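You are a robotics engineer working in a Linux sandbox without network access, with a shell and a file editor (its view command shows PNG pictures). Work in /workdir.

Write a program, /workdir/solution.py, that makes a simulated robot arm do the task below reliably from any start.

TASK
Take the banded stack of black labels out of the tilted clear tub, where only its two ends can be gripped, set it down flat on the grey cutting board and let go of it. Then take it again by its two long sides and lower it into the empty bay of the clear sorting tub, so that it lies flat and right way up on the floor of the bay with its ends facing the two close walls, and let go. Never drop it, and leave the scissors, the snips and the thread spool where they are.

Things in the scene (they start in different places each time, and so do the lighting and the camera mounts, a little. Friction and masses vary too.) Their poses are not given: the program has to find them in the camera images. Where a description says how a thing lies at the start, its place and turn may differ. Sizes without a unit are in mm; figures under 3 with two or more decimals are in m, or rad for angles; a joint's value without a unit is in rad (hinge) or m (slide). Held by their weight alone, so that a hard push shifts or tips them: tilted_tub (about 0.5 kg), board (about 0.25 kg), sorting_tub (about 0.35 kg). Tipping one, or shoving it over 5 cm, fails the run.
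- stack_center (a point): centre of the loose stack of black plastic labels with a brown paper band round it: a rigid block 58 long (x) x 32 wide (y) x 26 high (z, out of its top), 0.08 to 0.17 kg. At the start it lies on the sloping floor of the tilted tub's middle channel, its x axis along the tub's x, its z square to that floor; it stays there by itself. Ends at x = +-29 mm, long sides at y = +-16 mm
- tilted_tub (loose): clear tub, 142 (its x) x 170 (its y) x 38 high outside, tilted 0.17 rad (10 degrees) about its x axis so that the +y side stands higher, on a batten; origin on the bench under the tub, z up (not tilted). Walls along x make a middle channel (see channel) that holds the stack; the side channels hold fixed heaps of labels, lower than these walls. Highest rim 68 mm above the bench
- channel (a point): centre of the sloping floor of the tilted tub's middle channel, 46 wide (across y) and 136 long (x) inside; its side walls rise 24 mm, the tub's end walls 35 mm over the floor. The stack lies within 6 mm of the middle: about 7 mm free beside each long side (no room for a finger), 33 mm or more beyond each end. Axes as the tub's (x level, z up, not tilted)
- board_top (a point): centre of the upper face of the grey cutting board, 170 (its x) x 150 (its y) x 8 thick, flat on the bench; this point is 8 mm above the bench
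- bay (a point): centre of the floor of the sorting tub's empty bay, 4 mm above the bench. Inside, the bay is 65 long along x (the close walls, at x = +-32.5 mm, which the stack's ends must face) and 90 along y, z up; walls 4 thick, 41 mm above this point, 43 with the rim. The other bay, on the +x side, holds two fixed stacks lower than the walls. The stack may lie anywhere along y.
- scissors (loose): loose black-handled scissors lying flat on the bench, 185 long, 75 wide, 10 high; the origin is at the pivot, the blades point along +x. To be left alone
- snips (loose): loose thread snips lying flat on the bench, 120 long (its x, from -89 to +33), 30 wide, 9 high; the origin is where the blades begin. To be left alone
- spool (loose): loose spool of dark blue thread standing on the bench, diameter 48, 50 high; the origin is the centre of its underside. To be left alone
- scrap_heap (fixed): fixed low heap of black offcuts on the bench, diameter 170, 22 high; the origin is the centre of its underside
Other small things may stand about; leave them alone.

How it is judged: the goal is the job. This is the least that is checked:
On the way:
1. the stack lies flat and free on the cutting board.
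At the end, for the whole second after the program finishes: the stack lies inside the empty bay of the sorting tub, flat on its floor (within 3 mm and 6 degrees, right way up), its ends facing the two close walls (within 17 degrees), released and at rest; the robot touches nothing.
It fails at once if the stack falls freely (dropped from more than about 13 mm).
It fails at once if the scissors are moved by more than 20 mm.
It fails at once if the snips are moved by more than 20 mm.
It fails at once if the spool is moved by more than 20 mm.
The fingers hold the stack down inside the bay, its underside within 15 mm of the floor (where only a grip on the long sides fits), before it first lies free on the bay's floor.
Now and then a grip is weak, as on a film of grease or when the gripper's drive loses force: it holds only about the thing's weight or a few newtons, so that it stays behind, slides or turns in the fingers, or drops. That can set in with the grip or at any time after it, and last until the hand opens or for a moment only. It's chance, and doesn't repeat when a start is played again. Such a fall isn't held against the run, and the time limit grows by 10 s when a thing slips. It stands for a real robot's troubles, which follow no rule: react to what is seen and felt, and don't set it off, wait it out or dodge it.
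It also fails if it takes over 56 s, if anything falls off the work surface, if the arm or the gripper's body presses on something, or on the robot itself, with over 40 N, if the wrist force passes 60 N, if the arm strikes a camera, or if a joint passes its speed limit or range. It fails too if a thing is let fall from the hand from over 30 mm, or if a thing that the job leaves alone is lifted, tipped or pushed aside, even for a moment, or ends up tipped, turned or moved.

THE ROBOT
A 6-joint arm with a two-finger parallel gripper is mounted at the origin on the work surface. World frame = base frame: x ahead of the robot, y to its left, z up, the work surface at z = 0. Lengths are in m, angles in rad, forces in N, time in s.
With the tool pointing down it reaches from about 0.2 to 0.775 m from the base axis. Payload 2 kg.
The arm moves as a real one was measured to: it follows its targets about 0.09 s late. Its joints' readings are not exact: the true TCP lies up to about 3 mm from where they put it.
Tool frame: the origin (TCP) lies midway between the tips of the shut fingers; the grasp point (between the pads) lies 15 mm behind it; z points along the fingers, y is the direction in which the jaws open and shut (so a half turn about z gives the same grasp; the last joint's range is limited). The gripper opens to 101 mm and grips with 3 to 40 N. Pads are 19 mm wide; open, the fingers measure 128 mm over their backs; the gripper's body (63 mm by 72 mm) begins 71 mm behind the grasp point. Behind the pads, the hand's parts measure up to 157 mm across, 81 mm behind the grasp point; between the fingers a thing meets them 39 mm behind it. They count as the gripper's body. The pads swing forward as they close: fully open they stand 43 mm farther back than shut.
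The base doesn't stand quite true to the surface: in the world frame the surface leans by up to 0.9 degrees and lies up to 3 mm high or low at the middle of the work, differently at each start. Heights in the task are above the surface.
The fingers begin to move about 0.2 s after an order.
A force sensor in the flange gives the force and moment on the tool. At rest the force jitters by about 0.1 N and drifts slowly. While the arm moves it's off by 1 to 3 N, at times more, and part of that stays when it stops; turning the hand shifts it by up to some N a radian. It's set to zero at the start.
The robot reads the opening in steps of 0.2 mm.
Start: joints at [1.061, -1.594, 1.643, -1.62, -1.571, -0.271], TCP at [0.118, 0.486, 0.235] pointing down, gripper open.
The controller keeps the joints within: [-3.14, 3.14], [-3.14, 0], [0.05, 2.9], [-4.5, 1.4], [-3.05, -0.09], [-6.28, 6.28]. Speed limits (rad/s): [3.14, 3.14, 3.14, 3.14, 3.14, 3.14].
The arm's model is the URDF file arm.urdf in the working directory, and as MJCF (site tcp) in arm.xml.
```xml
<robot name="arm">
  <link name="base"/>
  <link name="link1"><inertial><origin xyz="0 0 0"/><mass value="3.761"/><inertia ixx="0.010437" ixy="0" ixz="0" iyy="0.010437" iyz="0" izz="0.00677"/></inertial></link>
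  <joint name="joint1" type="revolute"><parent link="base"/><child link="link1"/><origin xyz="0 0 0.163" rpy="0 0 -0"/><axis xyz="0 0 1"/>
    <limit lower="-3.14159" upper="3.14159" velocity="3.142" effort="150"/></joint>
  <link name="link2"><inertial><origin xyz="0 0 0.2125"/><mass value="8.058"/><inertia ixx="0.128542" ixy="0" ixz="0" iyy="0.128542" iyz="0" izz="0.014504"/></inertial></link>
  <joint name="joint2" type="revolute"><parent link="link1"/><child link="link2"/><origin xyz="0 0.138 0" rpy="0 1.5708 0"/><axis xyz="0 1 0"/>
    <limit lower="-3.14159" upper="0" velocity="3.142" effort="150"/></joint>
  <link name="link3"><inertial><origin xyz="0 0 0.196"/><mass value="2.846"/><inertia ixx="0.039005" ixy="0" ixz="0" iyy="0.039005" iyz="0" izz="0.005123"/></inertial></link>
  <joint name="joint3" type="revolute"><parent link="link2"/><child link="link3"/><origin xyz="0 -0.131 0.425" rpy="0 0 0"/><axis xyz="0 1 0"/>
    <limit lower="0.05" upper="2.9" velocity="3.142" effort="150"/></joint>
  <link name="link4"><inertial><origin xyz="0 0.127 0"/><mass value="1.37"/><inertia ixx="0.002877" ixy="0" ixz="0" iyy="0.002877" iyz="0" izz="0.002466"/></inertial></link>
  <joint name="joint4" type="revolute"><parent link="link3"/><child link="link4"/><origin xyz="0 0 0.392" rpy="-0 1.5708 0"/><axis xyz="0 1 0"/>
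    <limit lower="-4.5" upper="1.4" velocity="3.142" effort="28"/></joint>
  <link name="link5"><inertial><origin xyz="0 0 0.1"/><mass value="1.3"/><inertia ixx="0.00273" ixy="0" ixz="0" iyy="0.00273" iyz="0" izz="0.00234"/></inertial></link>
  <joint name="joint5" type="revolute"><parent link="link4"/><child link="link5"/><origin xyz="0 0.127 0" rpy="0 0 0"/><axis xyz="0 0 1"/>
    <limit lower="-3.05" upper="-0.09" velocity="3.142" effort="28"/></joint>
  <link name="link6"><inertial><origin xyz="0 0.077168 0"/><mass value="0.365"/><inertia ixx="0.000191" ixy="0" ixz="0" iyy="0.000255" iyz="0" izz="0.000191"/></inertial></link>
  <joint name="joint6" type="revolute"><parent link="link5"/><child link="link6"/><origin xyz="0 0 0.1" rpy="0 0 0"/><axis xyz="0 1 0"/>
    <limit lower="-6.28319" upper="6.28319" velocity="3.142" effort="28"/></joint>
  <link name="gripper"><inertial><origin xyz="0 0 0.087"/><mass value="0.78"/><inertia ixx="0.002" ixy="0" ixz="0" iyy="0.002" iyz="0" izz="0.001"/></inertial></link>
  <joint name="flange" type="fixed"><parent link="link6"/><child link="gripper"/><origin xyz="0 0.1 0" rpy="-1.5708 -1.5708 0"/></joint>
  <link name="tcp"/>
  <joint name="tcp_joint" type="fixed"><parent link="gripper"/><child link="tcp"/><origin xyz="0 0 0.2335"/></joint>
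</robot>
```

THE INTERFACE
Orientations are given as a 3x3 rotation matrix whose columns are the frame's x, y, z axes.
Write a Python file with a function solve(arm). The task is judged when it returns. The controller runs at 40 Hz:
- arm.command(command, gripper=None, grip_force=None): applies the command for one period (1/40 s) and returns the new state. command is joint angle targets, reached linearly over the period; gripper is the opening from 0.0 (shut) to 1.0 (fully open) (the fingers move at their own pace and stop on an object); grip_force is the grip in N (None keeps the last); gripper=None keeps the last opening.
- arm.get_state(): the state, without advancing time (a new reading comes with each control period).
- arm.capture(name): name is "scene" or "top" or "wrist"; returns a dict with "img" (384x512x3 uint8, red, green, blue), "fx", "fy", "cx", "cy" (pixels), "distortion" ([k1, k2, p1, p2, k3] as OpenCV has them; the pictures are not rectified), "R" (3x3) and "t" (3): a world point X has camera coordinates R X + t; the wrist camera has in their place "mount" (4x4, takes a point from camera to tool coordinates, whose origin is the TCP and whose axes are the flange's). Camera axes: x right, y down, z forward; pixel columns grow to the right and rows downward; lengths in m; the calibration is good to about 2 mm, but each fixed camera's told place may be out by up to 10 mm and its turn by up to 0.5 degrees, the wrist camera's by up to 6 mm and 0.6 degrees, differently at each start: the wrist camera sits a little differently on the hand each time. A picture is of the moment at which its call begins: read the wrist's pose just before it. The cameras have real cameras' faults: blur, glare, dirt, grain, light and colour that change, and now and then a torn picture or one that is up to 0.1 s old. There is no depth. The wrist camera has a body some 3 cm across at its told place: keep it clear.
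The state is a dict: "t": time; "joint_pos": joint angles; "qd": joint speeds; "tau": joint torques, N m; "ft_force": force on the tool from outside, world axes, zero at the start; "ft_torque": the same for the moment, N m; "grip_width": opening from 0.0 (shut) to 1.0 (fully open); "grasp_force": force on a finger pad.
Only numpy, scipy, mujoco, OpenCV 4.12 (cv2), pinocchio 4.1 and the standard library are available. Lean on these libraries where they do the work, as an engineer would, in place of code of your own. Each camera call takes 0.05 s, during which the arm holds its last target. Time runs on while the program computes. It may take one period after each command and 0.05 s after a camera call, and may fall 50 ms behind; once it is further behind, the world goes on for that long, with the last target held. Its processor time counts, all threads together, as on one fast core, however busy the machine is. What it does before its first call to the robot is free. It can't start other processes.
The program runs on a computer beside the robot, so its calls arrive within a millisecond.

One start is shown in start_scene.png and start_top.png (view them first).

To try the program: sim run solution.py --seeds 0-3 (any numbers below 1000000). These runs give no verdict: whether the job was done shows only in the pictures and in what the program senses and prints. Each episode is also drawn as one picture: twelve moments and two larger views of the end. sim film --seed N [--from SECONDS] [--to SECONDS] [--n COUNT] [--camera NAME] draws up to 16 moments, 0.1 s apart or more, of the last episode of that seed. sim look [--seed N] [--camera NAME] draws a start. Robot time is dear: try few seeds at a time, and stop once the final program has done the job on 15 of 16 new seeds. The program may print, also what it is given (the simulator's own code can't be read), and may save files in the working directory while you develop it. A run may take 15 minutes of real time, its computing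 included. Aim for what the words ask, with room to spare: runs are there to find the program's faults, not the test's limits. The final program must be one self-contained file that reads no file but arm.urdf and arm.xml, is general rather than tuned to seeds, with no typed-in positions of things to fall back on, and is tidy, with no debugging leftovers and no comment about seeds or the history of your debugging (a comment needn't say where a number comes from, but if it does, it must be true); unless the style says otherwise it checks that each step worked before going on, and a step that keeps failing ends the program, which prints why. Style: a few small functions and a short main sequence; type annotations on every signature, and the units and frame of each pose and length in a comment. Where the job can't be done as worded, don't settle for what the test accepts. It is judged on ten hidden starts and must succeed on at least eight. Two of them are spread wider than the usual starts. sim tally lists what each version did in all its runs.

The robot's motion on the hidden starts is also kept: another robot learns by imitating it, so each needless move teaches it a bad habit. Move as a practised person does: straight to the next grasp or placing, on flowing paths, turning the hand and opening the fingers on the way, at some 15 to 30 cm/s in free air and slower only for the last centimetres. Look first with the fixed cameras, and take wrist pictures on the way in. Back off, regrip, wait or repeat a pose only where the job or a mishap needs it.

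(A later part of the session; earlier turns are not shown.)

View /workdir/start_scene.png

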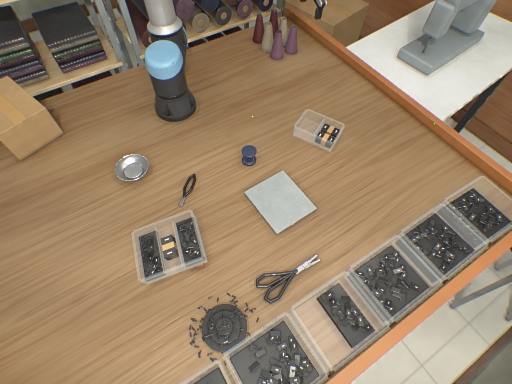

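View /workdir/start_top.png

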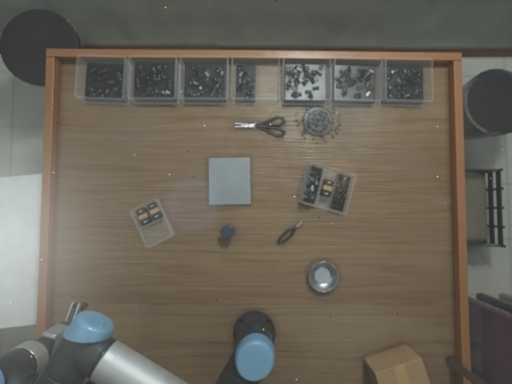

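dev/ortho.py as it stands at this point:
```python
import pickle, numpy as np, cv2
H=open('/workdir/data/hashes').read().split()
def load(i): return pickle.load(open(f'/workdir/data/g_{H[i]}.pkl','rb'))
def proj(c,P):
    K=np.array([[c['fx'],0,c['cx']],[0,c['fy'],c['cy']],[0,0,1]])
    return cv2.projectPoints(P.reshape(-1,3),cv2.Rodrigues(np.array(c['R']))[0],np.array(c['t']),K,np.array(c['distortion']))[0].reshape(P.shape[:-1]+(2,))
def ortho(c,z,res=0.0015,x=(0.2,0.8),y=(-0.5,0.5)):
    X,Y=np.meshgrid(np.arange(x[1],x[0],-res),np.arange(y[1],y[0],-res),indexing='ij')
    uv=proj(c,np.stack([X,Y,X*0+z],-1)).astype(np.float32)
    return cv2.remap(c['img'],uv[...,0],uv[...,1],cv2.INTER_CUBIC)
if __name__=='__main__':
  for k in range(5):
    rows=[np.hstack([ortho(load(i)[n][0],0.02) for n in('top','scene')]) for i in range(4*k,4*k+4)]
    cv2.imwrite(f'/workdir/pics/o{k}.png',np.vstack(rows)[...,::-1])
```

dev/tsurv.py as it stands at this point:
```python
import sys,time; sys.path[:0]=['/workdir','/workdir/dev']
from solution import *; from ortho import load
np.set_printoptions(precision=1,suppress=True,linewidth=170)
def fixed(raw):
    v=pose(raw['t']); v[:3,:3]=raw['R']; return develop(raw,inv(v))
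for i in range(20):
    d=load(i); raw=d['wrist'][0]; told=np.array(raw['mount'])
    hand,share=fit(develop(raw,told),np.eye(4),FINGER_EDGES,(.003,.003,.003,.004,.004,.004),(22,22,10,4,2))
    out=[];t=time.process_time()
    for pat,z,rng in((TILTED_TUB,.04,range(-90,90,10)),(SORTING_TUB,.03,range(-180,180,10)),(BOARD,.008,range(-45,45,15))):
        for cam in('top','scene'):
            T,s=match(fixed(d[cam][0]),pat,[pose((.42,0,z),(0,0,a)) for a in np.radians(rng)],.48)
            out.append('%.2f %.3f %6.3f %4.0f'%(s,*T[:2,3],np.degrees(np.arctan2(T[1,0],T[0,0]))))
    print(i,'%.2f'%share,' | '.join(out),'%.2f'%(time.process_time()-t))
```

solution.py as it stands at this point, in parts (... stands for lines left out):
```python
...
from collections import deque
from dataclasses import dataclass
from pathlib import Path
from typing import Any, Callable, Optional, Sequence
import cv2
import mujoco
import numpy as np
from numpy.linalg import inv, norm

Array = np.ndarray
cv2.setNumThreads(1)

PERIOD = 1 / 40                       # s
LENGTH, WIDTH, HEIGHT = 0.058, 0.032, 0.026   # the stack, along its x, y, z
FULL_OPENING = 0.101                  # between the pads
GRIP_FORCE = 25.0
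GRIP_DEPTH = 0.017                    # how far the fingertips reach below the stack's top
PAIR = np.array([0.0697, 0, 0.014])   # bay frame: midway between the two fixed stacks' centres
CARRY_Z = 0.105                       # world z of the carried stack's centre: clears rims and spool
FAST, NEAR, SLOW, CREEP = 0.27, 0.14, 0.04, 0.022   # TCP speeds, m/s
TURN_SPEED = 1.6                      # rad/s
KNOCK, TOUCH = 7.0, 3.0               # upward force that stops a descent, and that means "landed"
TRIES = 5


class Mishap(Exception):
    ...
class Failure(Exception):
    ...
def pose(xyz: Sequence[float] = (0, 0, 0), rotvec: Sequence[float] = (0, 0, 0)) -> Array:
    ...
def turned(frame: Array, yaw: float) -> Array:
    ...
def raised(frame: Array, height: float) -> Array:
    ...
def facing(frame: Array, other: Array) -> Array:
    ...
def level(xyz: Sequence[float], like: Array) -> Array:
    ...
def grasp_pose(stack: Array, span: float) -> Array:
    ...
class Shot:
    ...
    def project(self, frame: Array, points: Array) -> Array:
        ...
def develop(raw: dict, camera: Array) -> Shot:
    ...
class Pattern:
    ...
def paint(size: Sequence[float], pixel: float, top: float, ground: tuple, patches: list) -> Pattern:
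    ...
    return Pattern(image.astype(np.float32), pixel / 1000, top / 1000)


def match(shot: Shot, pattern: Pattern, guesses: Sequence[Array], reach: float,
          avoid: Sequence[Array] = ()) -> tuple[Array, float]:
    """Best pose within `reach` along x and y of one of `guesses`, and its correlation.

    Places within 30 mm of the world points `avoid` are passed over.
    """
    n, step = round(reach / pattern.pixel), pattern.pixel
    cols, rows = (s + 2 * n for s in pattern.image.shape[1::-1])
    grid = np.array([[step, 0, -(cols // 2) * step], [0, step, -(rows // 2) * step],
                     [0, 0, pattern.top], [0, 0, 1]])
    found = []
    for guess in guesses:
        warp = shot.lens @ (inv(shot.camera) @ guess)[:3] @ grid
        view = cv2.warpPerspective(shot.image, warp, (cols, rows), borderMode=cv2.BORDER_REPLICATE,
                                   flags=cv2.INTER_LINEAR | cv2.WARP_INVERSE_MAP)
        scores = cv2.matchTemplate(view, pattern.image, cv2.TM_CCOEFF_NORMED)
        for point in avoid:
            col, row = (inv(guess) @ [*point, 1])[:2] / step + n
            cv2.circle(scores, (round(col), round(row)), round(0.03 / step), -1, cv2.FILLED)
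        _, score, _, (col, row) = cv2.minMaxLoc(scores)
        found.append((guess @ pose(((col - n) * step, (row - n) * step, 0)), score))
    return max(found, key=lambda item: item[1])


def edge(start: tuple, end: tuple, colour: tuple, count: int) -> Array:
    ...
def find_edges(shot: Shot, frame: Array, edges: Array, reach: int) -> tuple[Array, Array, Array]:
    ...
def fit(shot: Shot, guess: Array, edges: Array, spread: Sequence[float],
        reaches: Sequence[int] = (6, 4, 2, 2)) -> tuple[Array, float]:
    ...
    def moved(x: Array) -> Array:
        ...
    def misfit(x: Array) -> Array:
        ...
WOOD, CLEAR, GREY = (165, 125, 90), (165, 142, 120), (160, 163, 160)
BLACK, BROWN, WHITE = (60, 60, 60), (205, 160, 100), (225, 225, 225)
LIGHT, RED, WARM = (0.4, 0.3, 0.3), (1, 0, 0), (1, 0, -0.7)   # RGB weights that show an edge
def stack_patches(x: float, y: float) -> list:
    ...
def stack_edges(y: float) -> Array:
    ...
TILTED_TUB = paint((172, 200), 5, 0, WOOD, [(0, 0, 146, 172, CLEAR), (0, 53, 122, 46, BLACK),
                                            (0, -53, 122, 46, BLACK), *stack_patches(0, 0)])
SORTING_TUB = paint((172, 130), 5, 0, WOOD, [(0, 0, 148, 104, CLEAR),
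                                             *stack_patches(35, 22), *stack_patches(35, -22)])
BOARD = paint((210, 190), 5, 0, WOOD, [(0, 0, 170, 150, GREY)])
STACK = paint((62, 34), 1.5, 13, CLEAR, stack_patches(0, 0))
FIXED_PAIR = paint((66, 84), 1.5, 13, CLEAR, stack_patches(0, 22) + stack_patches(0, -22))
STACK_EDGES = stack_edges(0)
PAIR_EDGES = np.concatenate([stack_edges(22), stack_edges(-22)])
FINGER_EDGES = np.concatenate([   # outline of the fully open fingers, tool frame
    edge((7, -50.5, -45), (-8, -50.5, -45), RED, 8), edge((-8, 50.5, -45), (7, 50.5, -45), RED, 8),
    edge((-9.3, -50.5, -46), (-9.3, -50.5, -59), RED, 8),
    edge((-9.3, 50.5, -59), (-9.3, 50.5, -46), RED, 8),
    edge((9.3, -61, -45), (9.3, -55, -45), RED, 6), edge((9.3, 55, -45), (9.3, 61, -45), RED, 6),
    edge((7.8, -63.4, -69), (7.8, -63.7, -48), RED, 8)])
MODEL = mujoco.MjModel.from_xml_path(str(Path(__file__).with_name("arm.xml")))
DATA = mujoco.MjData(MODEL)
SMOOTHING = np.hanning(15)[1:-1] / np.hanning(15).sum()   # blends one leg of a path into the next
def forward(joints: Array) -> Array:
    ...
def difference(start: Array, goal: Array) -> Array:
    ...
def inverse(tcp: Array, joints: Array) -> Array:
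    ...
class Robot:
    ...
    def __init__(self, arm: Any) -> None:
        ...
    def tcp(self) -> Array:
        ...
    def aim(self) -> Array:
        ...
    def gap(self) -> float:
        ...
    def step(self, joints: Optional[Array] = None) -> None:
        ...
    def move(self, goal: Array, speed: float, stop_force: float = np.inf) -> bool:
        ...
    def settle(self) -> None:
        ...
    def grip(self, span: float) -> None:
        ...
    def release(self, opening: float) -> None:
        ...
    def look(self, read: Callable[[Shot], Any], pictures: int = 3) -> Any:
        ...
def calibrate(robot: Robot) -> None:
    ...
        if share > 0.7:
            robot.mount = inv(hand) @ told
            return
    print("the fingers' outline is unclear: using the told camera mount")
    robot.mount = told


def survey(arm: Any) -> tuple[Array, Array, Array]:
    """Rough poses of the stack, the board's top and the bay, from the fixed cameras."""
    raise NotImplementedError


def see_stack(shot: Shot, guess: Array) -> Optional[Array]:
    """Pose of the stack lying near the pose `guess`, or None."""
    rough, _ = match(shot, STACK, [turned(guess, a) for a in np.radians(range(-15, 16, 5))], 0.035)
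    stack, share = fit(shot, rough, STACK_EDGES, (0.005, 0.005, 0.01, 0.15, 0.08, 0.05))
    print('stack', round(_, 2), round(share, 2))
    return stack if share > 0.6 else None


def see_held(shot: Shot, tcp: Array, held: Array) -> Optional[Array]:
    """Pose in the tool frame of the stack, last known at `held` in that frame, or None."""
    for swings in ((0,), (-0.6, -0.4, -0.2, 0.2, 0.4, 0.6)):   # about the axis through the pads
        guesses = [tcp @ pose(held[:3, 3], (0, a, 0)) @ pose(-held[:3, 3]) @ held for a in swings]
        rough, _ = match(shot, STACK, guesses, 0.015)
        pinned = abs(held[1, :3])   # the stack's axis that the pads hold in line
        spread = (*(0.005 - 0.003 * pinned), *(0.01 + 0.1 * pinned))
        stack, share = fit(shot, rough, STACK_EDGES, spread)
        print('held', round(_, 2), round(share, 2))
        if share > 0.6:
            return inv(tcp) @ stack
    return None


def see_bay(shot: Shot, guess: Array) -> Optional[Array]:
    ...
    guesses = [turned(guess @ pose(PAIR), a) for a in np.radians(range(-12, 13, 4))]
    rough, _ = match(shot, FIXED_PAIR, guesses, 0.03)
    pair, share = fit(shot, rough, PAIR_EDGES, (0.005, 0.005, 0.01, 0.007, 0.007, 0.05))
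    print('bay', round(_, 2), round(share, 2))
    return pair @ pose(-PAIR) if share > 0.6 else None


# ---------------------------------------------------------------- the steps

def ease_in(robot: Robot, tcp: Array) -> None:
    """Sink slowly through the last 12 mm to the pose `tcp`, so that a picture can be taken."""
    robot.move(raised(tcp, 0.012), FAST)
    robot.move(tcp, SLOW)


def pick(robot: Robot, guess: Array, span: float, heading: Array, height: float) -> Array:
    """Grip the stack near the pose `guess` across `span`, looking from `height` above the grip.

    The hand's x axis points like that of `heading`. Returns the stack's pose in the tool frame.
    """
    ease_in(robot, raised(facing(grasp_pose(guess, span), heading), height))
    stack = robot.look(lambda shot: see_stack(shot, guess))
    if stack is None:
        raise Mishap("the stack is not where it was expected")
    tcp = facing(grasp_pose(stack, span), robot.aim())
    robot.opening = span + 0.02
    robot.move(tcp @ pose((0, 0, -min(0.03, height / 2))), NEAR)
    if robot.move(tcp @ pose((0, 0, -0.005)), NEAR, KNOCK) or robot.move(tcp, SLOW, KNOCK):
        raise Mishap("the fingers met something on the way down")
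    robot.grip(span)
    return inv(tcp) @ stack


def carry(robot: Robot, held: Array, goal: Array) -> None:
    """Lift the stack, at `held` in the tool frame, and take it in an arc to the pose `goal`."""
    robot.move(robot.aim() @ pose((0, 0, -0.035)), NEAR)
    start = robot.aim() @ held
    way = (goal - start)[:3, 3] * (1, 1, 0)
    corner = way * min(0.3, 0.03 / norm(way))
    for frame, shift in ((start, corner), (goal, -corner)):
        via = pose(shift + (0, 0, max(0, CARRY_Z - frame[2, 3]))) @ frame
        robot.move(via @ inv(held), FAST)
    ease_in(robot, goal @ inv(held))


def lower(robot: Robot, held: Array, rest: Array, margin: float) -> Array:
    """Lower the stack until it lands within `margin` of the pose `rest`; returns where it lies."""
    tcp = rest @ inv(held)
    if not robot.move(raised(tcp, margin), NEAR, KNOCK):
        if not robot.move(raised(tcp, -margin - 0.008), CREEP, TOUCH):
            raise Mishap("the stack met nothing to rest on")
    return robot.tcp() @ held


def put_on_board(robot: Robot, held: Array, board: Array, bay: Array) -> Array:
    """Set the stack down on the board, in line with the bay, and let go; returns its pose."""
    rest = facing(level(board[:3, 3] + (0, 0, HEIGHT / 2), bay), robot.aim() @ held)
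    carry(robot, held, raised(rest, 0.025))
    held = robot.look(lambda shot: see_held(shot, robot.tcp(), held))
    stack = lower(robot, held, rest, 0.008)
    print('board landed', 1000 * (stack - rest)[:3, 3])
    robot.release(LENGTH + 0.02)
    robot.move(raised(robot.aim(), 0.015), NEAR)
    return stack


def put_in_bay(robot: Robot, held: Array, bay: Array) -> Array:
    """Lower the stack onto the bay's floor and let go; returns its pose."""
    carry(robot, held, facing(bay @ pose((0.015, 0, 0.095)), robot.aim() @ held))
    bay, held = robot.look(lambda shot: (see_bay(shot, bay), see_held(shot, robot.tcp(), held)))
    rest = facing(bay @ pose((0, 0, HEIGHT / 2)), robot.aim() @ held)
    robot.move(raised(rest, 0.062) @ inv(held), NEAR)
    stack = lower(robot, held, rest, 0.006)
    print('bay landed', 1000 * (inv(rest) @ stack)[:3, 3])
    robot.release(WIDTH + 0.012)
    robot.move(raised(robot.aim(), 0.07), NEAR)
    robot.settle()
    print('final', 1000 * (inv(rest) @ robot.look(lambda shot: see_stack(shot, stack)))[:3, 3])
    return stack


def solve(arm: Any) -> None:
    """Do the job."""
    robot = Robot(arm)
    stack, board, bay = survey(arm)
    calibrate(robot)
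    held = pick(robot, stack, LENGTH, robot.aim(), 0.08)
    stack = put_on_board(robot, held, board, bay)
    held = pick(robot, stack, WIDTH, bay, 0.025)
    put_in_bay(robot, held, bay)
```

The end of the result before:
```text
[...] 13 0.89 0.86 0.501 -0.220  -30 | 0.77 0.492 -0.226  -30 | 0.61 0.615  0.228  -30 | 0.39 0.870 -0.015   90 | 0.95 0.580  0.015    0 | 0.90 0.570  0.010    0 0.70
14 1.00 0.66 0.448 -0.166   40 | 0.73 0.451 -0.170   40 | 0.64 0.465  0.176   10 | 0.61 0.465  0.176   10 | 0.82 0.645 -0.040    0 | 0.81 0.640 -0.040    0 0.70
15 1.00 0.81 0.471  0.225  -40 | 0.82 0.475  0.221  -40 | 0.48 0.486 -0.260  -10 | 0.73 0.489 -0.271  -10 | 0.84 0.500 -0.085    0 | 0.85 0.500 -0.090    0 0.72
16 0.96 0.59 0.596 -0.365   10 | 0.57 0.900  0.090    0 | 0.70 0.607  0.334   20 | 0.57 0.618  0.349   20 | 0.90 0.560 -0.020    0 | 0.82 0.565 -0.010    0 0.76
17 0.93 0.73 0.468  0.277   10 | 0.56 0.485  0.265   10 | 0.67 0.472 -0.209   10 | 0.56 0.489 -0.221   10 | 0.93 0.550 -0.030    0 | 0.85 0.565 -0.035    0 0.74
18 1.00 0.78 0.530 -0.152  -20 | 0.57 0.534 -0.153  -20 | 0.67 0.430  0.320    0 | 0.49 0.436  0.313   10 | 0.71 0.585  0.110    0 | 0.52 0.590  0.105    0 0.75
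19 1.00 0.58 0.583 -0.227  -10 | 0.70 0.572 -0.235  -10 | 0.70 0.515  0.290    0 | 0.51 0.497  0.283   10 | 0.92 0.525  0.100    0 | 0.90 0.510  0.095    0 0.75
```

```bash
cd /workdir; python - <<'E'
s=open('solution.py').read()
s=s.replace('''    Places within 30 mm of the world points `avoid` are passed over.
''','''    Places beyond the arm's reach, or within 30 mm of the poses `avoid`, are passed over.
''')
s=s.replace('''        for point in avoid:
            col, row = (inv(guess) @ [*point, 1])[:2] / step + n
            cv2.circle(scores, (round(col), round(row)), round(0.03 / step), -1, cv2.FILLED)
        _, score, _, (col, row) = cv2.minMaxLoc(scores)
''','''        allowed = np.zeros(scores.shape, np.uint8)
        for centre, radius, value in [(np.eye(4), REACH, 1)] + [(a, 0.03, 0) for a in avoid]:
            col, row = (inv(guess) @ centre)[:2, 3] / step + n
            cv2.circle(allowed, (round(col), round(row)), round(radius / step), value, cv2.FILLED)
        _, score, _, (col, row) = cv2.minMaxLoc(scores, allowed)
''')
s=s.replace("TRIES = 5\n","REACH = 0.8                           # from the base axis\nTRIES = 5\n")
s=s.replace('''def survey(arm: Any) -> tuple[Array, Array, Array]:
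    """Rough poses of the stack, the board's top and the bay, from the fixed cameras."""
    raise NotImplementedError
''','''def locate(shots: list[Shot], pattern: Pattern, z: float, yaws: range) -> Optional[Array]:
    """Upright pose at world height `z` where both fixed cameras show `pattern`, or None.

    `yaws` are the headings to try, in degrees.
    """
    everywhere = [pose((REACH / 2, 0, z), (0, 0, yaw)) for yaw in np.radians(yaws)]
    found = []
    for shot in shots:
        rough, _ = match(shot, pattern, everywhere, 0.52)
        nearby = [turned(rough, a) for a in np.radians(range(-9, 10, 3))]
        (top, top_score), (side, side_score) = (match(s, pattern, nearby, 0.03) for s in shots)
        found.append((top_score + side_score, pose((side - top)[:3, 3] / 3) @ top))
        if top_score + side_score > 1.1:
            break
    score, best = max(found, key=lambda item: item[0])
    print('locate', round(score, 2), best[:2, 3])
    return best if score > 0.75 else None


def survey(arm: Any) -> tuple[Array, Array, Array]:
    """Rough poses of the stack, the board's top and the bay, from the fixed cameras."""
    for _ in range(3):
        shots = []
        for raw in (arm.capture("top"), arm.capture("scene")):
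            view = pose(raw["t"])
            view[:3, :3] = raw["R"]
            shots.append(develop(raw, inv(view)))
        tilted = locate(shots, TILTED_TUB, 0.04, range(-90, 90, 12))
        sorting = locate(shots, SORTING_TUB, 0.03, range(-180, 180, 12))
        board = locate(shots, BOARD, 0.008, range(-90, 90, 18))
        if tilted is not None and sorting is not None and board is not None:
            return raised(tilted, -0.007), board, sorting @ pose((-0.0345, 0, -0.026))
    raise Failure("the fixed cameras do not show both tubs and the board")
''')
open('solution.py','w').write(s)
E
cat > dev/logrun.py <<'E'
import sys,pickle,hashlib,traceback,time,os; sys.path[:0]=['/workdir']
import numpy as np, solution
np.set_printoptions(precision=3,suppress=True,linewidth=170)
class Spy:
    def __init__(s,arm): s.a=arm; s.log=[]; s.pics=[]; s.h=None
    def get_state(s): return s.a.get_state()
    def command(s,q,g=None,f=None):
        st=s.a.command(q,g,f); s.log.append((st,np.array(q),g)); return st
    def capture(s,n):
        st=s.a.get_state(); c=s.a.capture(n); s.pics.append((n,st,c))
        if s.h is None and n=='top': s.h=hashlib.md5(np.array(c['t']).tobytes()).hexdigest()[:6]
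        return c
def run(arm,S=Spy):
    s=S(arm)
    try: solution.solve(s)
    except Exception: traceback.print_exc(file=sys.stdout)
    finally:
        name=f'{s.h}_{int(time.time())%100000}'; print('log',name); pickle.dump((s.log,s.pics),open(f'/workdir/data/r_{name}.pkl','wb'))
def solve(arm): run(arm)
E
python - <<'E'
import sys,time; sys.path[:0]=['/workdir','/workdir/dev']
from solution import *; from ortho import load
class A:
    def __init__(s,d): s.d=d
    def capture(s,n): return s.d[n][1]
import io,contextlib
for i in range(20):
    f=io.StringIO(); t=time.process_time()
    with contextlib.redirect_stdout(f): survey(A(load(i)))
    print(i,[l.split()[1] for l in f.getvalue().splitlines()],round(time.process_time()-t,2))
E
sim run dev/logrun.py --seeds 0-1
```

```text
0 ['1.35', '1.38', '1.6'] 0.44
1 ['1.56', '1.05', '1.42'] 0.63
2 ['1.41', '1.37', '1.76'] 0.41
3 ['1.66', '1.16', '1.83'] 0.42
4 ['1.52', '1.35', '1.37'] 0.43
5 ['1.63', '0.84', '1.68'] 0.62
6 ['1.4', '1.32', '1.62'] 0.41
7 ['1.67', '1.22', '1.85'] 0.42
8 ['1.4', '1.31', '1.83'] 0.41
9 ['1.65', '1.13', '1.57'] 0.41
10 ['1.23', '1.35', '1.46'] 0.41
11 ['1.44', '1.18', '1.63'] 0.41
12 ['1.23', '1.32', '1.78'] 0.41
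13 ['1.65', '0.89', '1.85'] 0.65
14 ['1.5', '1.25', '1.58'] 0.42
15 ['1.64', '1.25', '1.72'] 0.41
16 ['1.05', '1.28', '1.76'] 0.54
17 ['1.32', '1.4', '1.8'] 0.4
18 ['1.4', '1.25', '1.2'] 0.41
19 ['1.29', '1.23', '1.82'] 0.4
seed 0: ran (14.37 s, 0.37 s of it while the program computed)
  peaks (forces smoothed over 0.04 s; joint_speed as a share of its limit): {'wrist_N': 17.25, 'joint_speed': 0.51}
  printed:
    locate 1.34 [0.585 0.245]
    locate 1.33 [ 0.567 -0.271]
    locate 1.62 [0.45 0.03]
    stack 0.74 0.37
    stack 0.82 0.92
    held 0.8 0.94
    board landed [-0.133  0.064  4.272]
    stack 0.81 0.95
    bay 0.71 0.87
    held 0.56 0.91
    bay landed [-0.009 -0.001  0.627]
    stack 0.92 0.98
    final [-0.264  0.18   0.572]
    log 1812d6_21504
seed 1: ran (15.39 s, 0.57 s of it while the program computed)
  peaks (forces smoothed over 0.04 s; joint_speed as a share of its limit): {'wrist_N': 23.97, 'joint_speed': 0.53}
  printed:
    locate 1.56 [ 0.565 -0.221]
    locate 1.05 [0.409 0.31 ]
    locate 1.41 [0.428 0.01 ]
    stack 0.9 0.93
    held 0.74 0.87
    board landed [ 0.032 -0.013  2.186]
    stack 0.84 0.91
    bay 0.7 0.83
    held 0.54 0.9
    bay landed [ 0.024 -0.057  2.291]
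    stack 0.9 1.0
    final [1.047 0.505 4.721]
    log 9c5448_21508
seed 0 drawn, picture: /workdir/pics/film_25_0.png
seed 1 drawn, picture: /workdir/pics/film_25_1.png
2 run
```

View /workdir/pics/film_25_1.png

```bash
cd /workdir; python -c "import matplotlib" ; cat > dev/plot.py <<'E'
import sys,pickle,glob; sys.path[:0]=['/workdir']
from solution import *
def plot(name):
    log,pics=pickle.load(open(glob.glob(f'/workdir/data/r_{name}*')[-1],'rb'))
    t=np.array([s['t'] for s,_,_ in log]); P=np.array([forward(s['joint_pos'])[:3,3] for s,_,_ in log]); C=np.array([forward(q)[:3,3] for _,q,_ in log])
    v=norm(np.gradient(P,t,axis=0),axis=1); F=np.array([s['ft_force'] for s,_,_ in log])
    rows=[('z mm',[P[:,2]*1e3,C[:,2]*1e3],0,160),('speed',[v],0,.35),('F',list(F.T),-6,12),('gap/force',[[s['grip_width']*101 for s,_,_ in log],[s['grasp_force'] for s,_,_ in log]],0,105)]
    W=2040; im=np.full((170*4,W,3),255,np.uint8); X=lambda t_:(np.array(t_)/t[-1]*(W-10))
    for k,(lab,ys,lo,hi) in enumerate(rows):
        Y=lambda y:170*(k+1)-5-(np.clip(y,lo,hi)-lo)/(hi-lo)*160
        cv2.line(im,(0,int(Y(0))),(W,int(Y(0))),(200,)*3); cv2.putText(im,f'{lab} {lo}..{hi}',(3,170*k+14),0,.5,(0,0,0))
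        for y,c in zip(ys,[(200,0,0),(0,150,0),(0,0,220)]): cv2.polylines(im,[np.c_[X(t),Y(np.array(y))].astype(np.int32)],False,c,1,cv2.LINE_AA)
    for s in range(int(t[-1])+1): cv2.putText(im,str(s),(int(X(s)),675),0,.4,(0,0,0))
    W_=[(st,c) for n,st,c in pics if n=='wrist'][1:]
    for st,c in W_: cv2.line(im,(int(X(st['t'])),0),(int(X(st['t'])),680),(200,200,0))
    th=[cv2.putText(cv2.resize(c['img'],(408,306),interpolation=cv2.INTER_AREA)[...,::-1].copy(),'%.1f'%st['t'],(5,20),0,.7,(0,255,0),2) for st,c in W_][:20]
    th+=[th[0]*0]*(-len(th)%5)
    return np.vstack([im]+[np.hstack(th[k:k+5]) for k in range(0,len(th),5)])
if __name__=='__main__': cv2.imwrite('/workdir/pics/p.png',np.vstack([plot(n) for n in sys.argv[1:]]))
E
python dev/plot.py 1812d6 9c5448
```

View /workdir/pics/p.png

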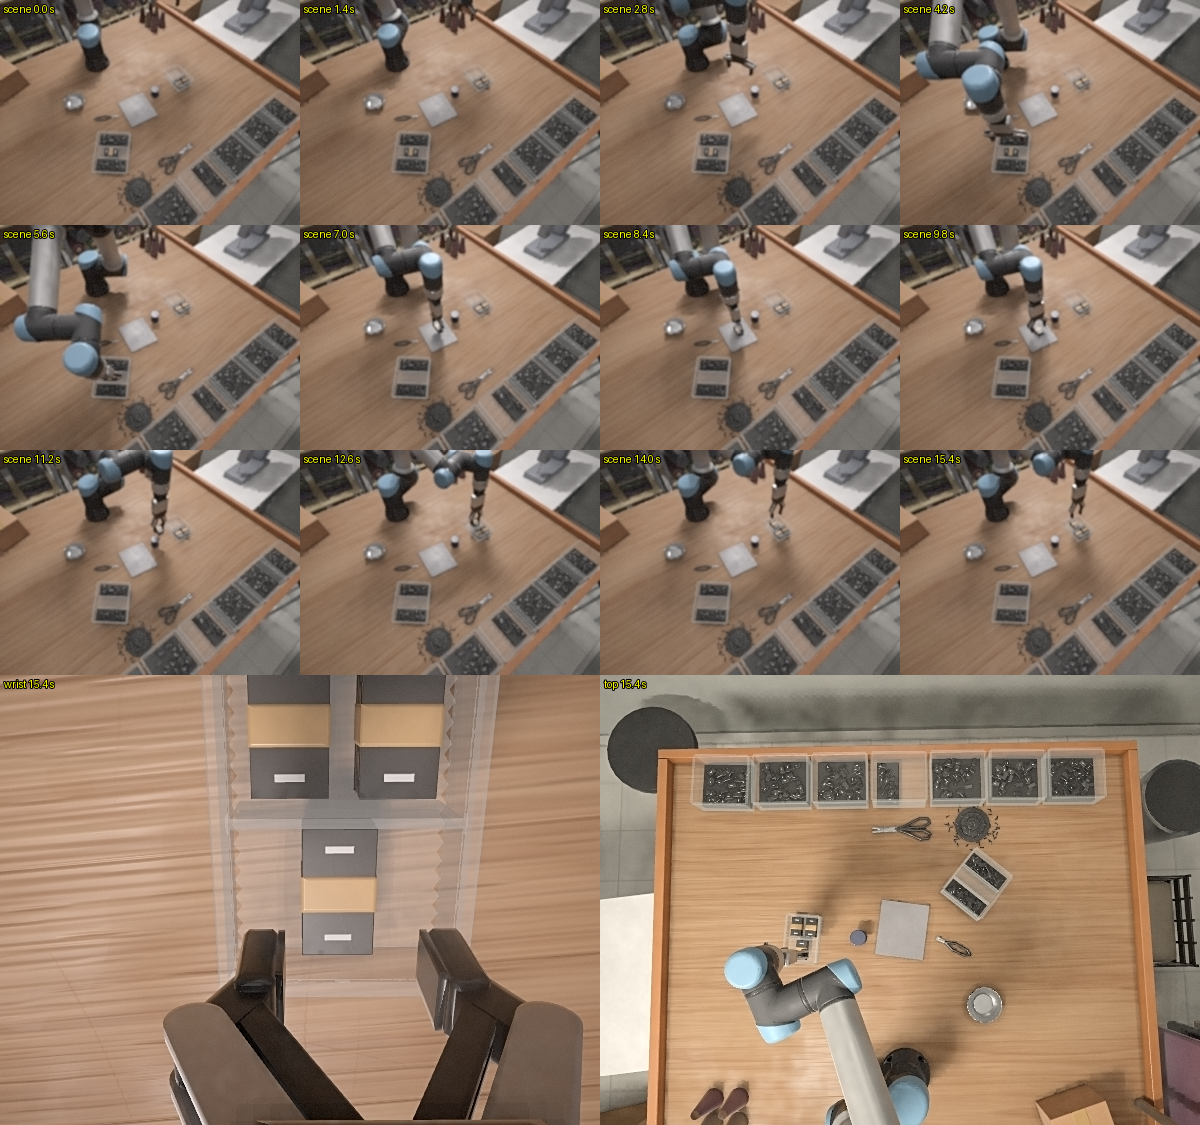

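```text
Traceback (most recent call last):
  File "<string>", line 1, in <module>
    import matplotlib
ModuleNotFoundError: No module named 'matplotlib'
```

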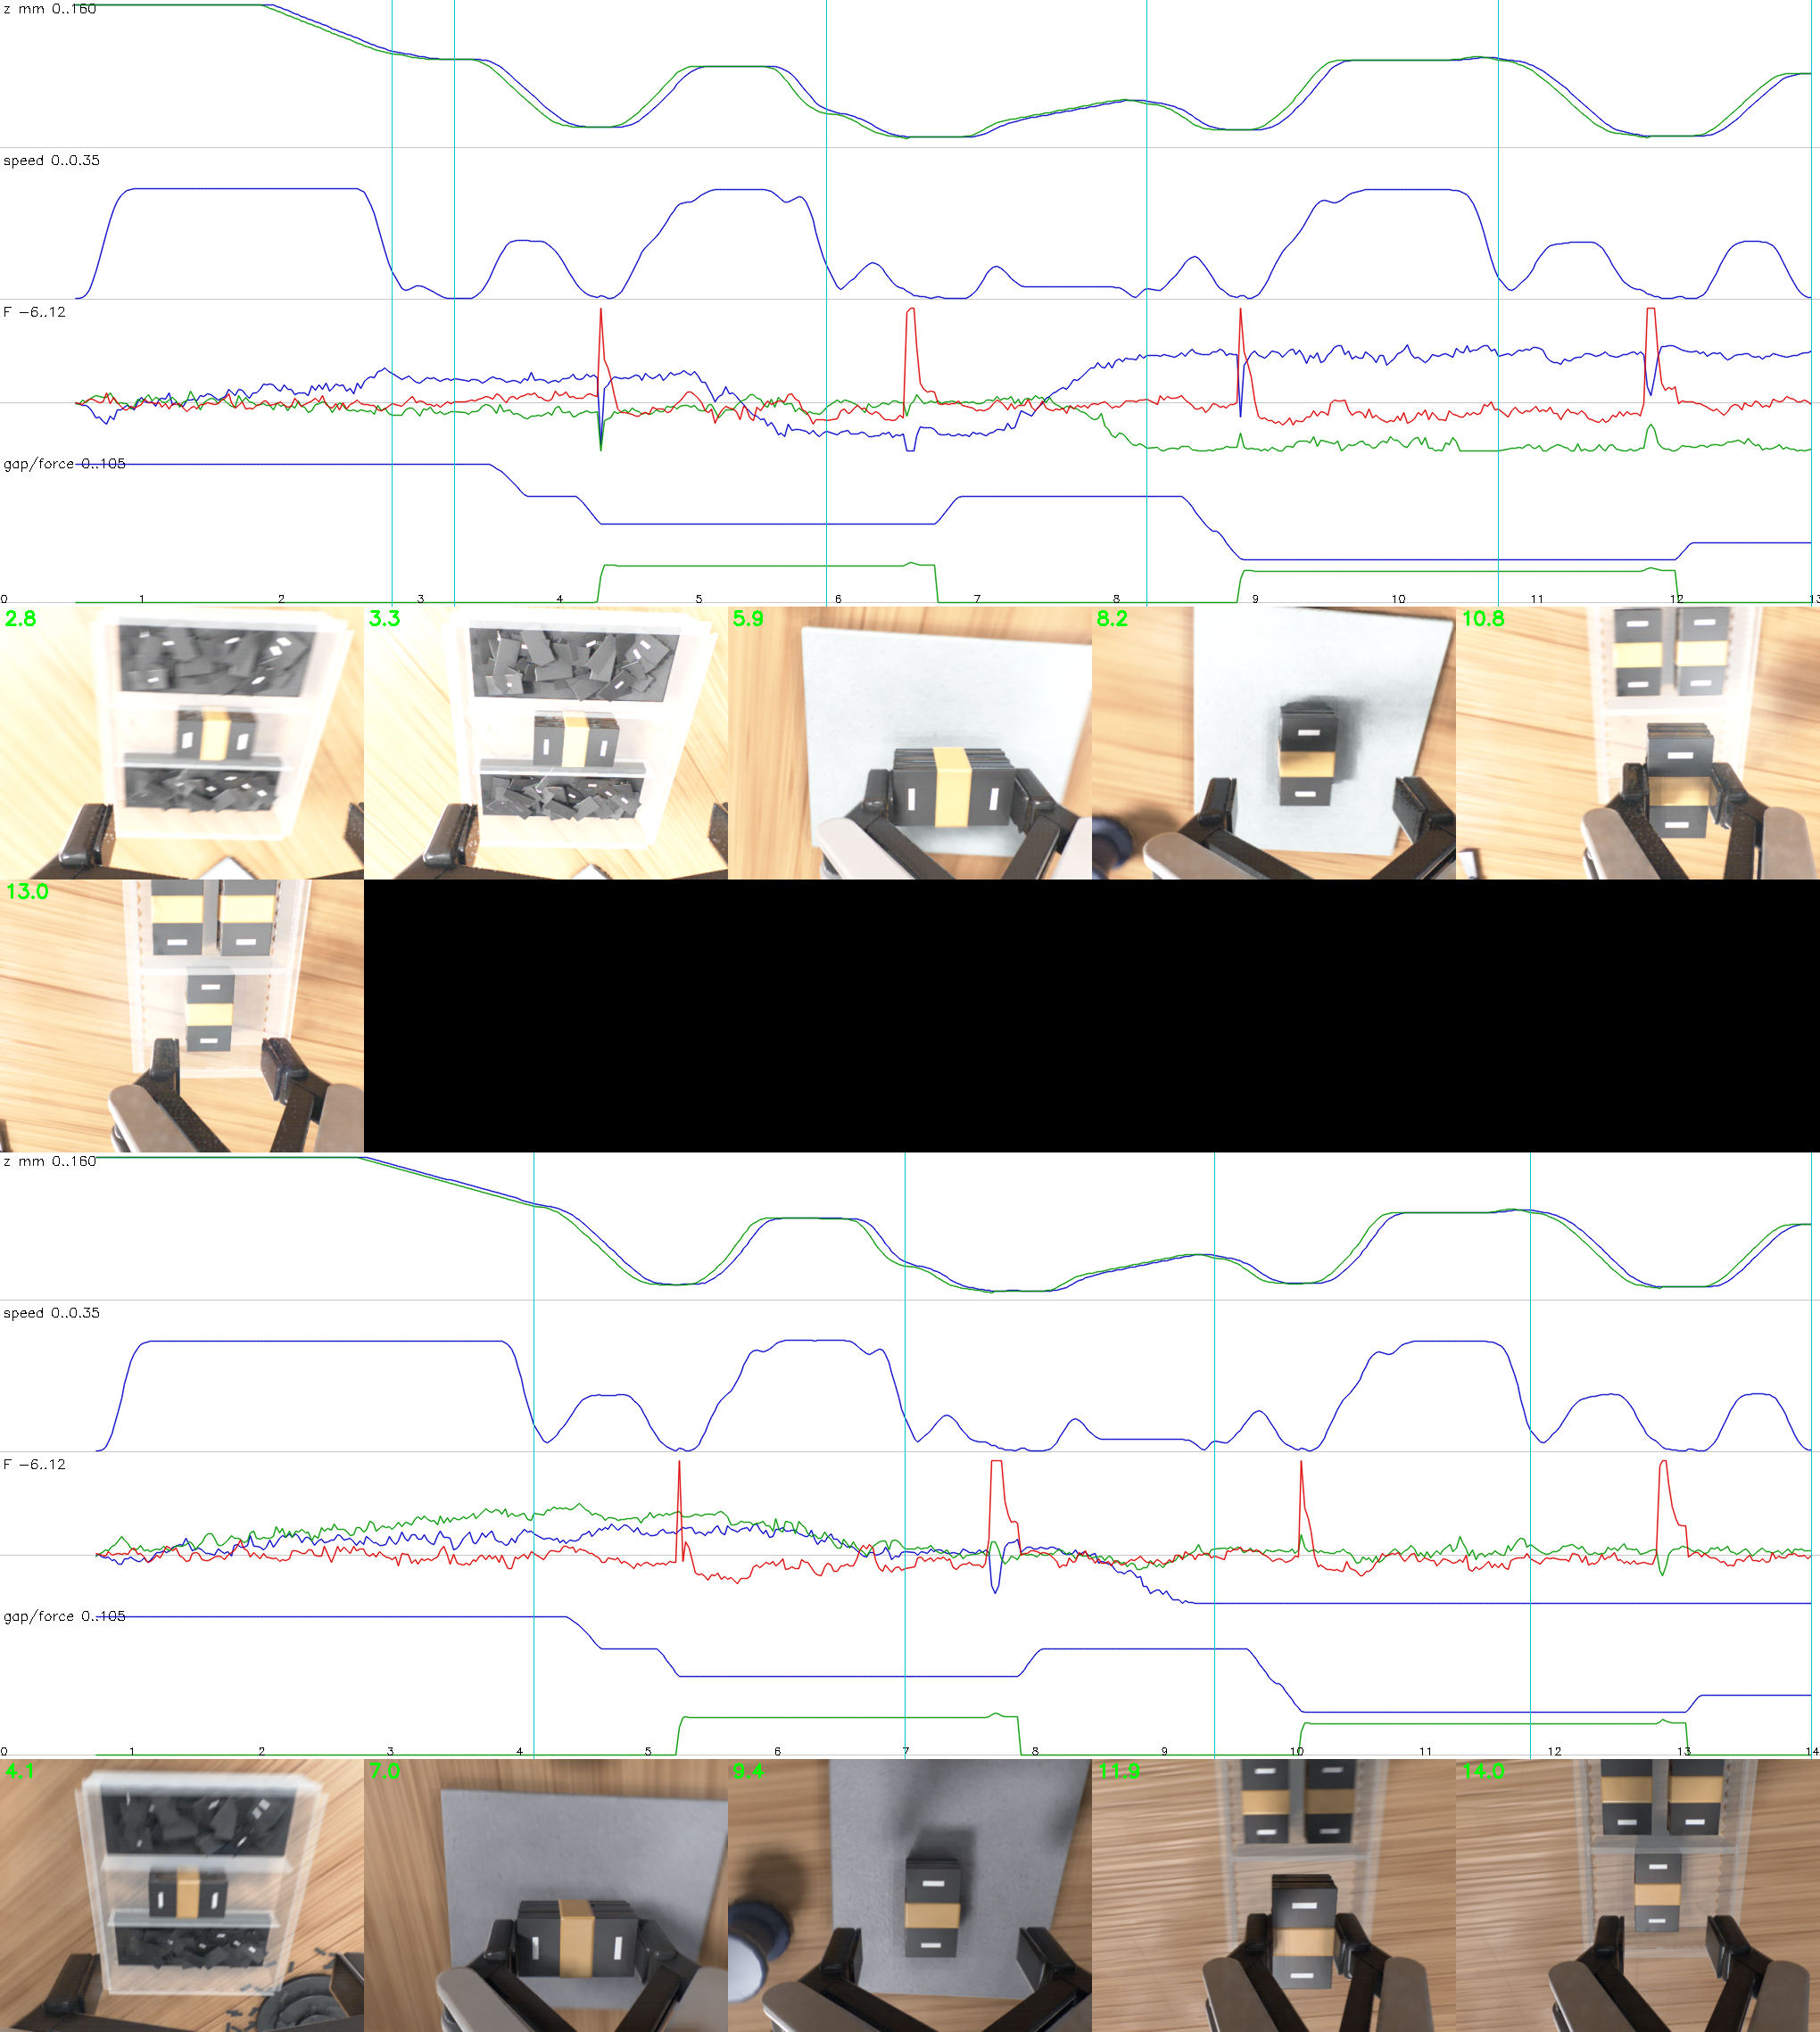

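```bash
cd /workdir; python - <<'E'
s=open('solution.py').read()
s=s.replace("GRIP_FORCE = 25.0","GRIP_FORCE = 20.0")
s=s.replace("FAST, NEAR, SLOW, CREEP = 0.27, 0.14, 0.04, 0.022 ","FAST, NEAR, SLOW, CREEP = 0.27, 0.15, 0.05, 0.017 ")
s=s[:s.index("# ---------------------------------------------------------------- the steps")]
s=s.replace('''def see_held(''','''def see_fallen(shot: Shot, near: Array, bay: Array, reach: float) -> Optional[Array]:
    """Pose of the stack within `reach` of the world point `near`, at any heading, or None."""
    fixed = [bay @ pose(PAIR + (0, y, 0)) for y in (-0.022, 0.022)]
    guesses = [pose((*near[:2], z), (0, 0, yaw))
               for z in (0.017, 0.05) for yaw in np.radians(range(0, 180, 10))]
    rough, _ = match(shot, STACK, guesses, reach, fixed)
    print('fallen', round(_, 2))
    return see_stack(shot, rough)


def see_held(''')
s+='''# ---------------------------------------------------------------- the steps

def ease_in(robot: Robot, tcp: Array, opening: float) -> None:
    """Go to the TCP pose `tcp`, sinking straight through the last 2 cm for a sharp picture."""
    robot.move(raised(tcp, 0.02), FAST)
    robot.opening = opening
    robot.move(tcp, SLOW)


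def pick(robot: Robot, guess: Array, span: float, heading: Array, height: float) -> Array:
    """Grip the stack near the pose `guess` across `span`, looking from `height` above the grip.

    The hand's x axis points like that of `heading`. Returns the stack's pose in the tool frame.
    """
    robot.last_seen = guess[:3, 3]
    ease_in(robot, raised(facing(grasp_pose(guess, span), heading), height), span + 0.014)
    stack = robot.look(lambda shot: see_stack(shot, guess))
    if stack is None:
        raise Mishap("the stack is not where it was expected")
    print('pick', stack[:3, 3], np.degrees(np.arcsin(stack[2, :2])))
    tcp = facing(grasp_pose(stack, span), robot.aim())
    robot.move(tcp @ pose((0, 0, -min(0.035, 0.7 * height))), NEAR)
    if robot.move(tcp @ pose((0, 0, -0.006)), 2 * SLOW, KNOCK) or robot.move(tcp, SLOW, KNOCK):
        raise Mishap("the fingers met something on the way down")
    robot.grip(span)
    return inv(tcp) @ stack


def carry(robot: Robot, held: Array, goal: Array) -> Array:
    """Lift the stack and take it in an arc to the pose `goal`.

    `held` is its pose in the tool frame; returns that pose as a wrist picture then shows it.
    """
    robot.move(robot.aim() @ pose((0, 0, -0.035)), NEAR)
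    start = robot.aim() @ held
    way = (goal - start)[:3, 3] * (1, 1, 0)
    corner = way * 0.03 / max(norm(way), 0.1)
    for frame, shift in ((start, corner), (goal, -corner)):
        via = pose(shift + (0, 0, CARRY_Z - frame[2, 3])) @ frame
        robot.move(via @ inv(held), FAST)
    ease_in(robot, goal @ inv(held), 0.0)


def lower(robot: Robot, held: Array, rest: Array) -> Array:
    """Lower the stack, at `held` in the tool frame, towards the pose `rest` until it lands.

    Returns the stack's pose.
    """
    tcp = rest @ inv(held)
    if not robot.move(raised(tcp, 0.008), 2 * SLOW, KNOCK):
        if not robot.move(raised(tcp, -0.016), CREEP, TOUCH):
            raise Mishap("the stack met nothing to rest on")
    print('landed', 1000 * (inv(rest) @ robot.tcp() @ held)[:3, 3])
    return robot.tcp() @ held


def put_on_board(robot: Robot, held: Array, board: Array, bay: Array) -> Array:
    """Set the stack down on the board, in line with the bay, and let go; returns its pose."""
    rest = facing(level(board[:3, 3] + (0, 0, HEIGHT / 2), bay), robot.aim() @ held)
    carry(robot, held, raised(rest, 0.022))
    seen = robot.look(lambda shot: see_held(shot, robot.tcp(), held))
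    print('held change', difference(held, seen) * ([1000] * 3 + [57.3] * 3))
    stack = lower(robot, held if seen is None else seen, rest)
    robot.release(LENGTH + 0.02)
    robot.move(raised(robot.aim(), 0.015), NEAR)
    return stack


def put_in_bay(robot: Robot, held: Array, bay: Array) -> Array:
    """Lower the stack onto the bay's floor and let go; returns its pose."""
    carry(robot, held, facing(bay @ pose((0.012, 0, 0.083)), robot.aim() @ held))
    old = held
    bay, held = robot.look(lambda shot: (see_bay(shot, bay), see_held(shot, robot.tcp(), held)))
    print('held change', difference(old, held) * ([1000] * 3 + [57.3] * 3))
    rest = facing(bay @ pose((0, 0, HEIGHT / 2)), robot.aim() @ held)
    robot.move(raised(rest, 0.054) @ inv(held), NEAR)
    stack = lower(robot, held, rest)
    robot.release(WIDTH + 0.012)
    robot.move(raised(robot.aim(), 0.07), NEAR)
    robot.settle()
    print('final', 1000 * (inv(rest) @ robot.look(lambda shot: see_stack(shot, stack)))[:3, 3])
    return stack


def find_again(robot: Robot, bay: Array) -> Array:
    """Rise clear and look for the stack where it was lost; returns its pose."""
    near, tcp = robot.tcp()[:3, 3], robot.aim()
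    for z, reach in ((0.14, 0.07), (0.25, 0.14)):
        robot.move(raised(robot.aim(), max(0, 0.09 - robot.aim()[2, 3])), NEAR)
        robot.opening = LENGTH + 0.014
        robot.move(level((*near[:2], z), tcp) @ pose(rotvec=(np.pi, 0, 0)), FAST)
        robot.settle()
        stack = robot.look(lambda shot: see_fallen(shot, near, bay, reach), 2)
        if stack is not None:
            return stack
    raise Failure("the stack is nowhere to be seen right way up")


def solve(arm: Any) -> None:
    """Do the job."""
    robot = Robot(arm)
    stack, board, bay = survey(arm)
    calibrate(robot)
    rested = False
    for _ in range(TRIES):
        try:
            height = 0.07
            if not rested:
                held = pick(robot, stack, LENGTH, robot.aim(), height)
                stack = put_on_board(robot, held, board, bay)
                rested, height = True, 0.022
            held = pick(robot, stack, WIDTH, bay, height)
            put_in_bay(robot, held, bay)
            return
        except Mishap as mishap:
            print('MISHAP', robot.state['t'], mishap)
            stack = find_again(robot, bay)
'''
open('solution.py','w').write(s)
E
sim run dev/logrun.py --seeds 2-9 | grep -v -e locate -e drawn
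```

```text
seed 2: ran (14.32 s, 0.38 s of it while the program computed)
  peaks (forces smoothed over 0.04 s; joint_speed as a share of its limit): {'wrist_N': 14.01, 'joint_speed': 0.5}
  printed:
    stack 0.92 0.94
    pick [0.579 0.274 0.034] [-0.295  9.055]
    held 0.87 0.91
    held change [ 0.316  0.206  0.276 -0.211  2.043 -0.107]
    landed [-0.042 -0.024  1.608]
    stack 0.78 0.92
    pick [0.541 0.024 0.022] [-0.57   0.415]
    bay 0.79 0.96
    held 0.64 0.9
    held change [ 0.192  0.38   0.593  0.127  0.005 -0.17 ]
    landed [ 0.023 -0.     0.819]
    stack 0.97 0.91
    final [0.669 0.224 1.943]
    log f65c80_21612
seed 3: ran (16.64 s, 0.39 s of it while the program computed)
  peaks (forces smoothed over 0.04 s; joint_speed as a share of its limit): {'wrist_N': 13.53, 'joint_speed': 0.5}
  printed:
    stack 0.87 0.94
    pick [ 0.579 -0.327  0.029] [0.573 8.561]
    held 0.83 0.97
    held change [ 0.14   0.215  0.548 -0.177  2.204 -0.087]
    landed [-0.053 -0.009 -0.529]
    stack 0.77 0.9
    pick [0.461 0.087 0.018] [0.208 0.655]
    bay 0.73 0.98
    held 0.72 0.94
    held change [ 0.409  0.207 -1.329  0.229  0.076  0.047]
    landed [-0.044 -0.031  0.334]
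    stack 0.94 0.95
    final [-0.208  0.588  0.537]
    log a2342c_21613
seed 4: ran (14.37 s, 0.37 s of it while the program computed)
  peaks (forces smoothed over 0.04 s; joint_speed as a share of its limit): {'wrist_N': 17.0, 'joint_speed': 0.51}
  printed:
    stack 0.9 0.94
    pick [0.549 0.32  0.033] [-0.635  9.409]
    held 0.72 0.88
    held change [-0.015 -0.26   0.786 -0.159  0.671  0.081]
    landed [ 0.01  -0.007  3.839]
    stack 0.76 0.92
    pick [0.478 0.053 0.026] [-0.233 -0.54 ]
    bay 0.67 0.94
    held 0.48 0.87
    held change [-1.193  0.05   3.156  0.06  -0.921  0.06 ]
    landed [ 0.302 -0.039 -8.231]
    stack 0.86 0.89
    final [-0.045  0.148  0.113]
    log 42d4c2_21625
seed 5: ran (16.24 s, 0.59 s of it while the program computed)
  peaks (forces smoothed over 0.04 s; joint_speed as a share of its limit): {'wrist_N': 14.62, 'joint_speed': 0.51}
  printed:
    stack 0.83 0.94
    pick [ 0.483 -0.276  0.026] [0.058 9.985]
    held 0.8 0.9
    held change [ 0.099 -0.021 -1.721  0.02   0.697 -0.044]
    landed [ 0.032 -0.002  1.698]
    stack 0.87 0.92
    pick [0.47  0.064 0.023] [-0.775  1.065]
    bay 0.67 0.99
    held 0.65 0.92
    held change [0.27  0.033 0.548 0.12  0.137 0.11 ]
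    landed [-0.046 -0.067  1.554]
    stack 0.92 0.95
    final [-0.187 -0.113  1.173]
    log 5874b4_21614
seed 6: ran (14.34 s, 0.39 s of it while the program computed)
  peaks (forces smoothed over 0.04 s; joint_speed as a share of its limit): {'wrist_N': 6.32, 'joint_speed': 0.5}
  printed:
    stack 0.89 0.95
    pick [0.504 0.25  0.034] [-0.349  9.774]
    held 0.79 0.89
    held change [-0.447 -0.214  0.937  0.024  0.672 -0.121]
    landed [-0.005 -0.02   3.379]
    stack 0.76 0.88
    pick [ 0.452 -0.05   0.027] [0.284 0.175]
    bay 0.79 0.94
    held 0.69 0.86
    held change [-1.079 -0.215  2.726 -0.001 -1.233 -0.053]
    landed [-0.05   0.046  2.005]
    stack 0.95 0.95
    final [0.722 0.616 3.402]
    log 1ea475_21637
seed 7: ran (16.22 s, 0.38 s of it while the program computed)
  peaks (forces smoothed over 0.04 s; joint_speed as a share of its limit): {'wrist_N': 12.3, 'joint_speed': 0.5}
  printed:
    stack 0.87 0.95
    pick [ 0.544 -0.311  0.03 ] [0.314 9.044]
    held 0.76 0.9
    held change [ 0.178  0.215  0.611 -0.102  1.661 -0.157]
    landed [-0.067  0.029  3.743]
    stack 0.88 0.91
    pick [0.456 0.09  0.023] [-1.008  0.854]
    bay 0.82 0.97
    held 0.81 0.87
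    held change [ 0.374  0.489  0.17  -0.071  0.51  -0.036]
    landed [-0.046 -0.013  0.749]
    stack 0.93 0.93
    final [0.651 0.303 2.418]
    log af175b_21637
seed 8: ran (13.87 s, 0.35 s of it while the program computed)
  peaks (forces smoothed over 0.04 s; joint_speed as a share of its limit): {'wrist_N': 9.74, 'joint_speed': 0.5}
  printed:
    stack 0.78 0.85
    pick [0.461 0.17  0.031] [0.379 8.553]
    held 0.78 0.84
    held change [ 0.097  0.056  0.832  0.042  2.284 -0.007]
    landed [-0.071 -0.     0.736]
    stack 0.84 0.94
    pick [ 0.484 -0.044  0.019] [-0.361  0.386]
    bay 0.7 0.95
    held 0.68 0.84
    held change [-2.01   0.457  0.799  0.052 -2.006  0.017]
    landed [-0.01   0.029 -0.948]
    stack 0.86 0.97
    final [2.241 0.675 2.639]
    log 799d08_21637
seed 9: ran (14.75 s, 0.38 s of it while the program computed)
  peaks (forces smoothed over 0.04 s; joint_speed as a share of its limit): {'wrist_N': 11.3, 'joint_speed': 0.5}
  printed:
    stack 0.9 0.98
    pick [ 0.448 -0.124  0.033] [-0.313  7.247]
    held 0.86 0.92
    held change [-0.555  0.017  0.323 -0.081  3.145 -0.064]
    landed [-0.102  0.055  1.123]
    stack 0.77 0.88
    pick [0.473 0.09  0.021] [-1.591  0.173]
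    bay 0.76 0.98
    held 0.67 0.86
    held change [-0.193  0.27   0.53  -0.102  0.365 -0.007]
    landed [-0.088  0.025  0.248]
    stack 0.87 0.89
    final [1.767 0.444 2.51 ]
    log c9566f_21649
8 run
```

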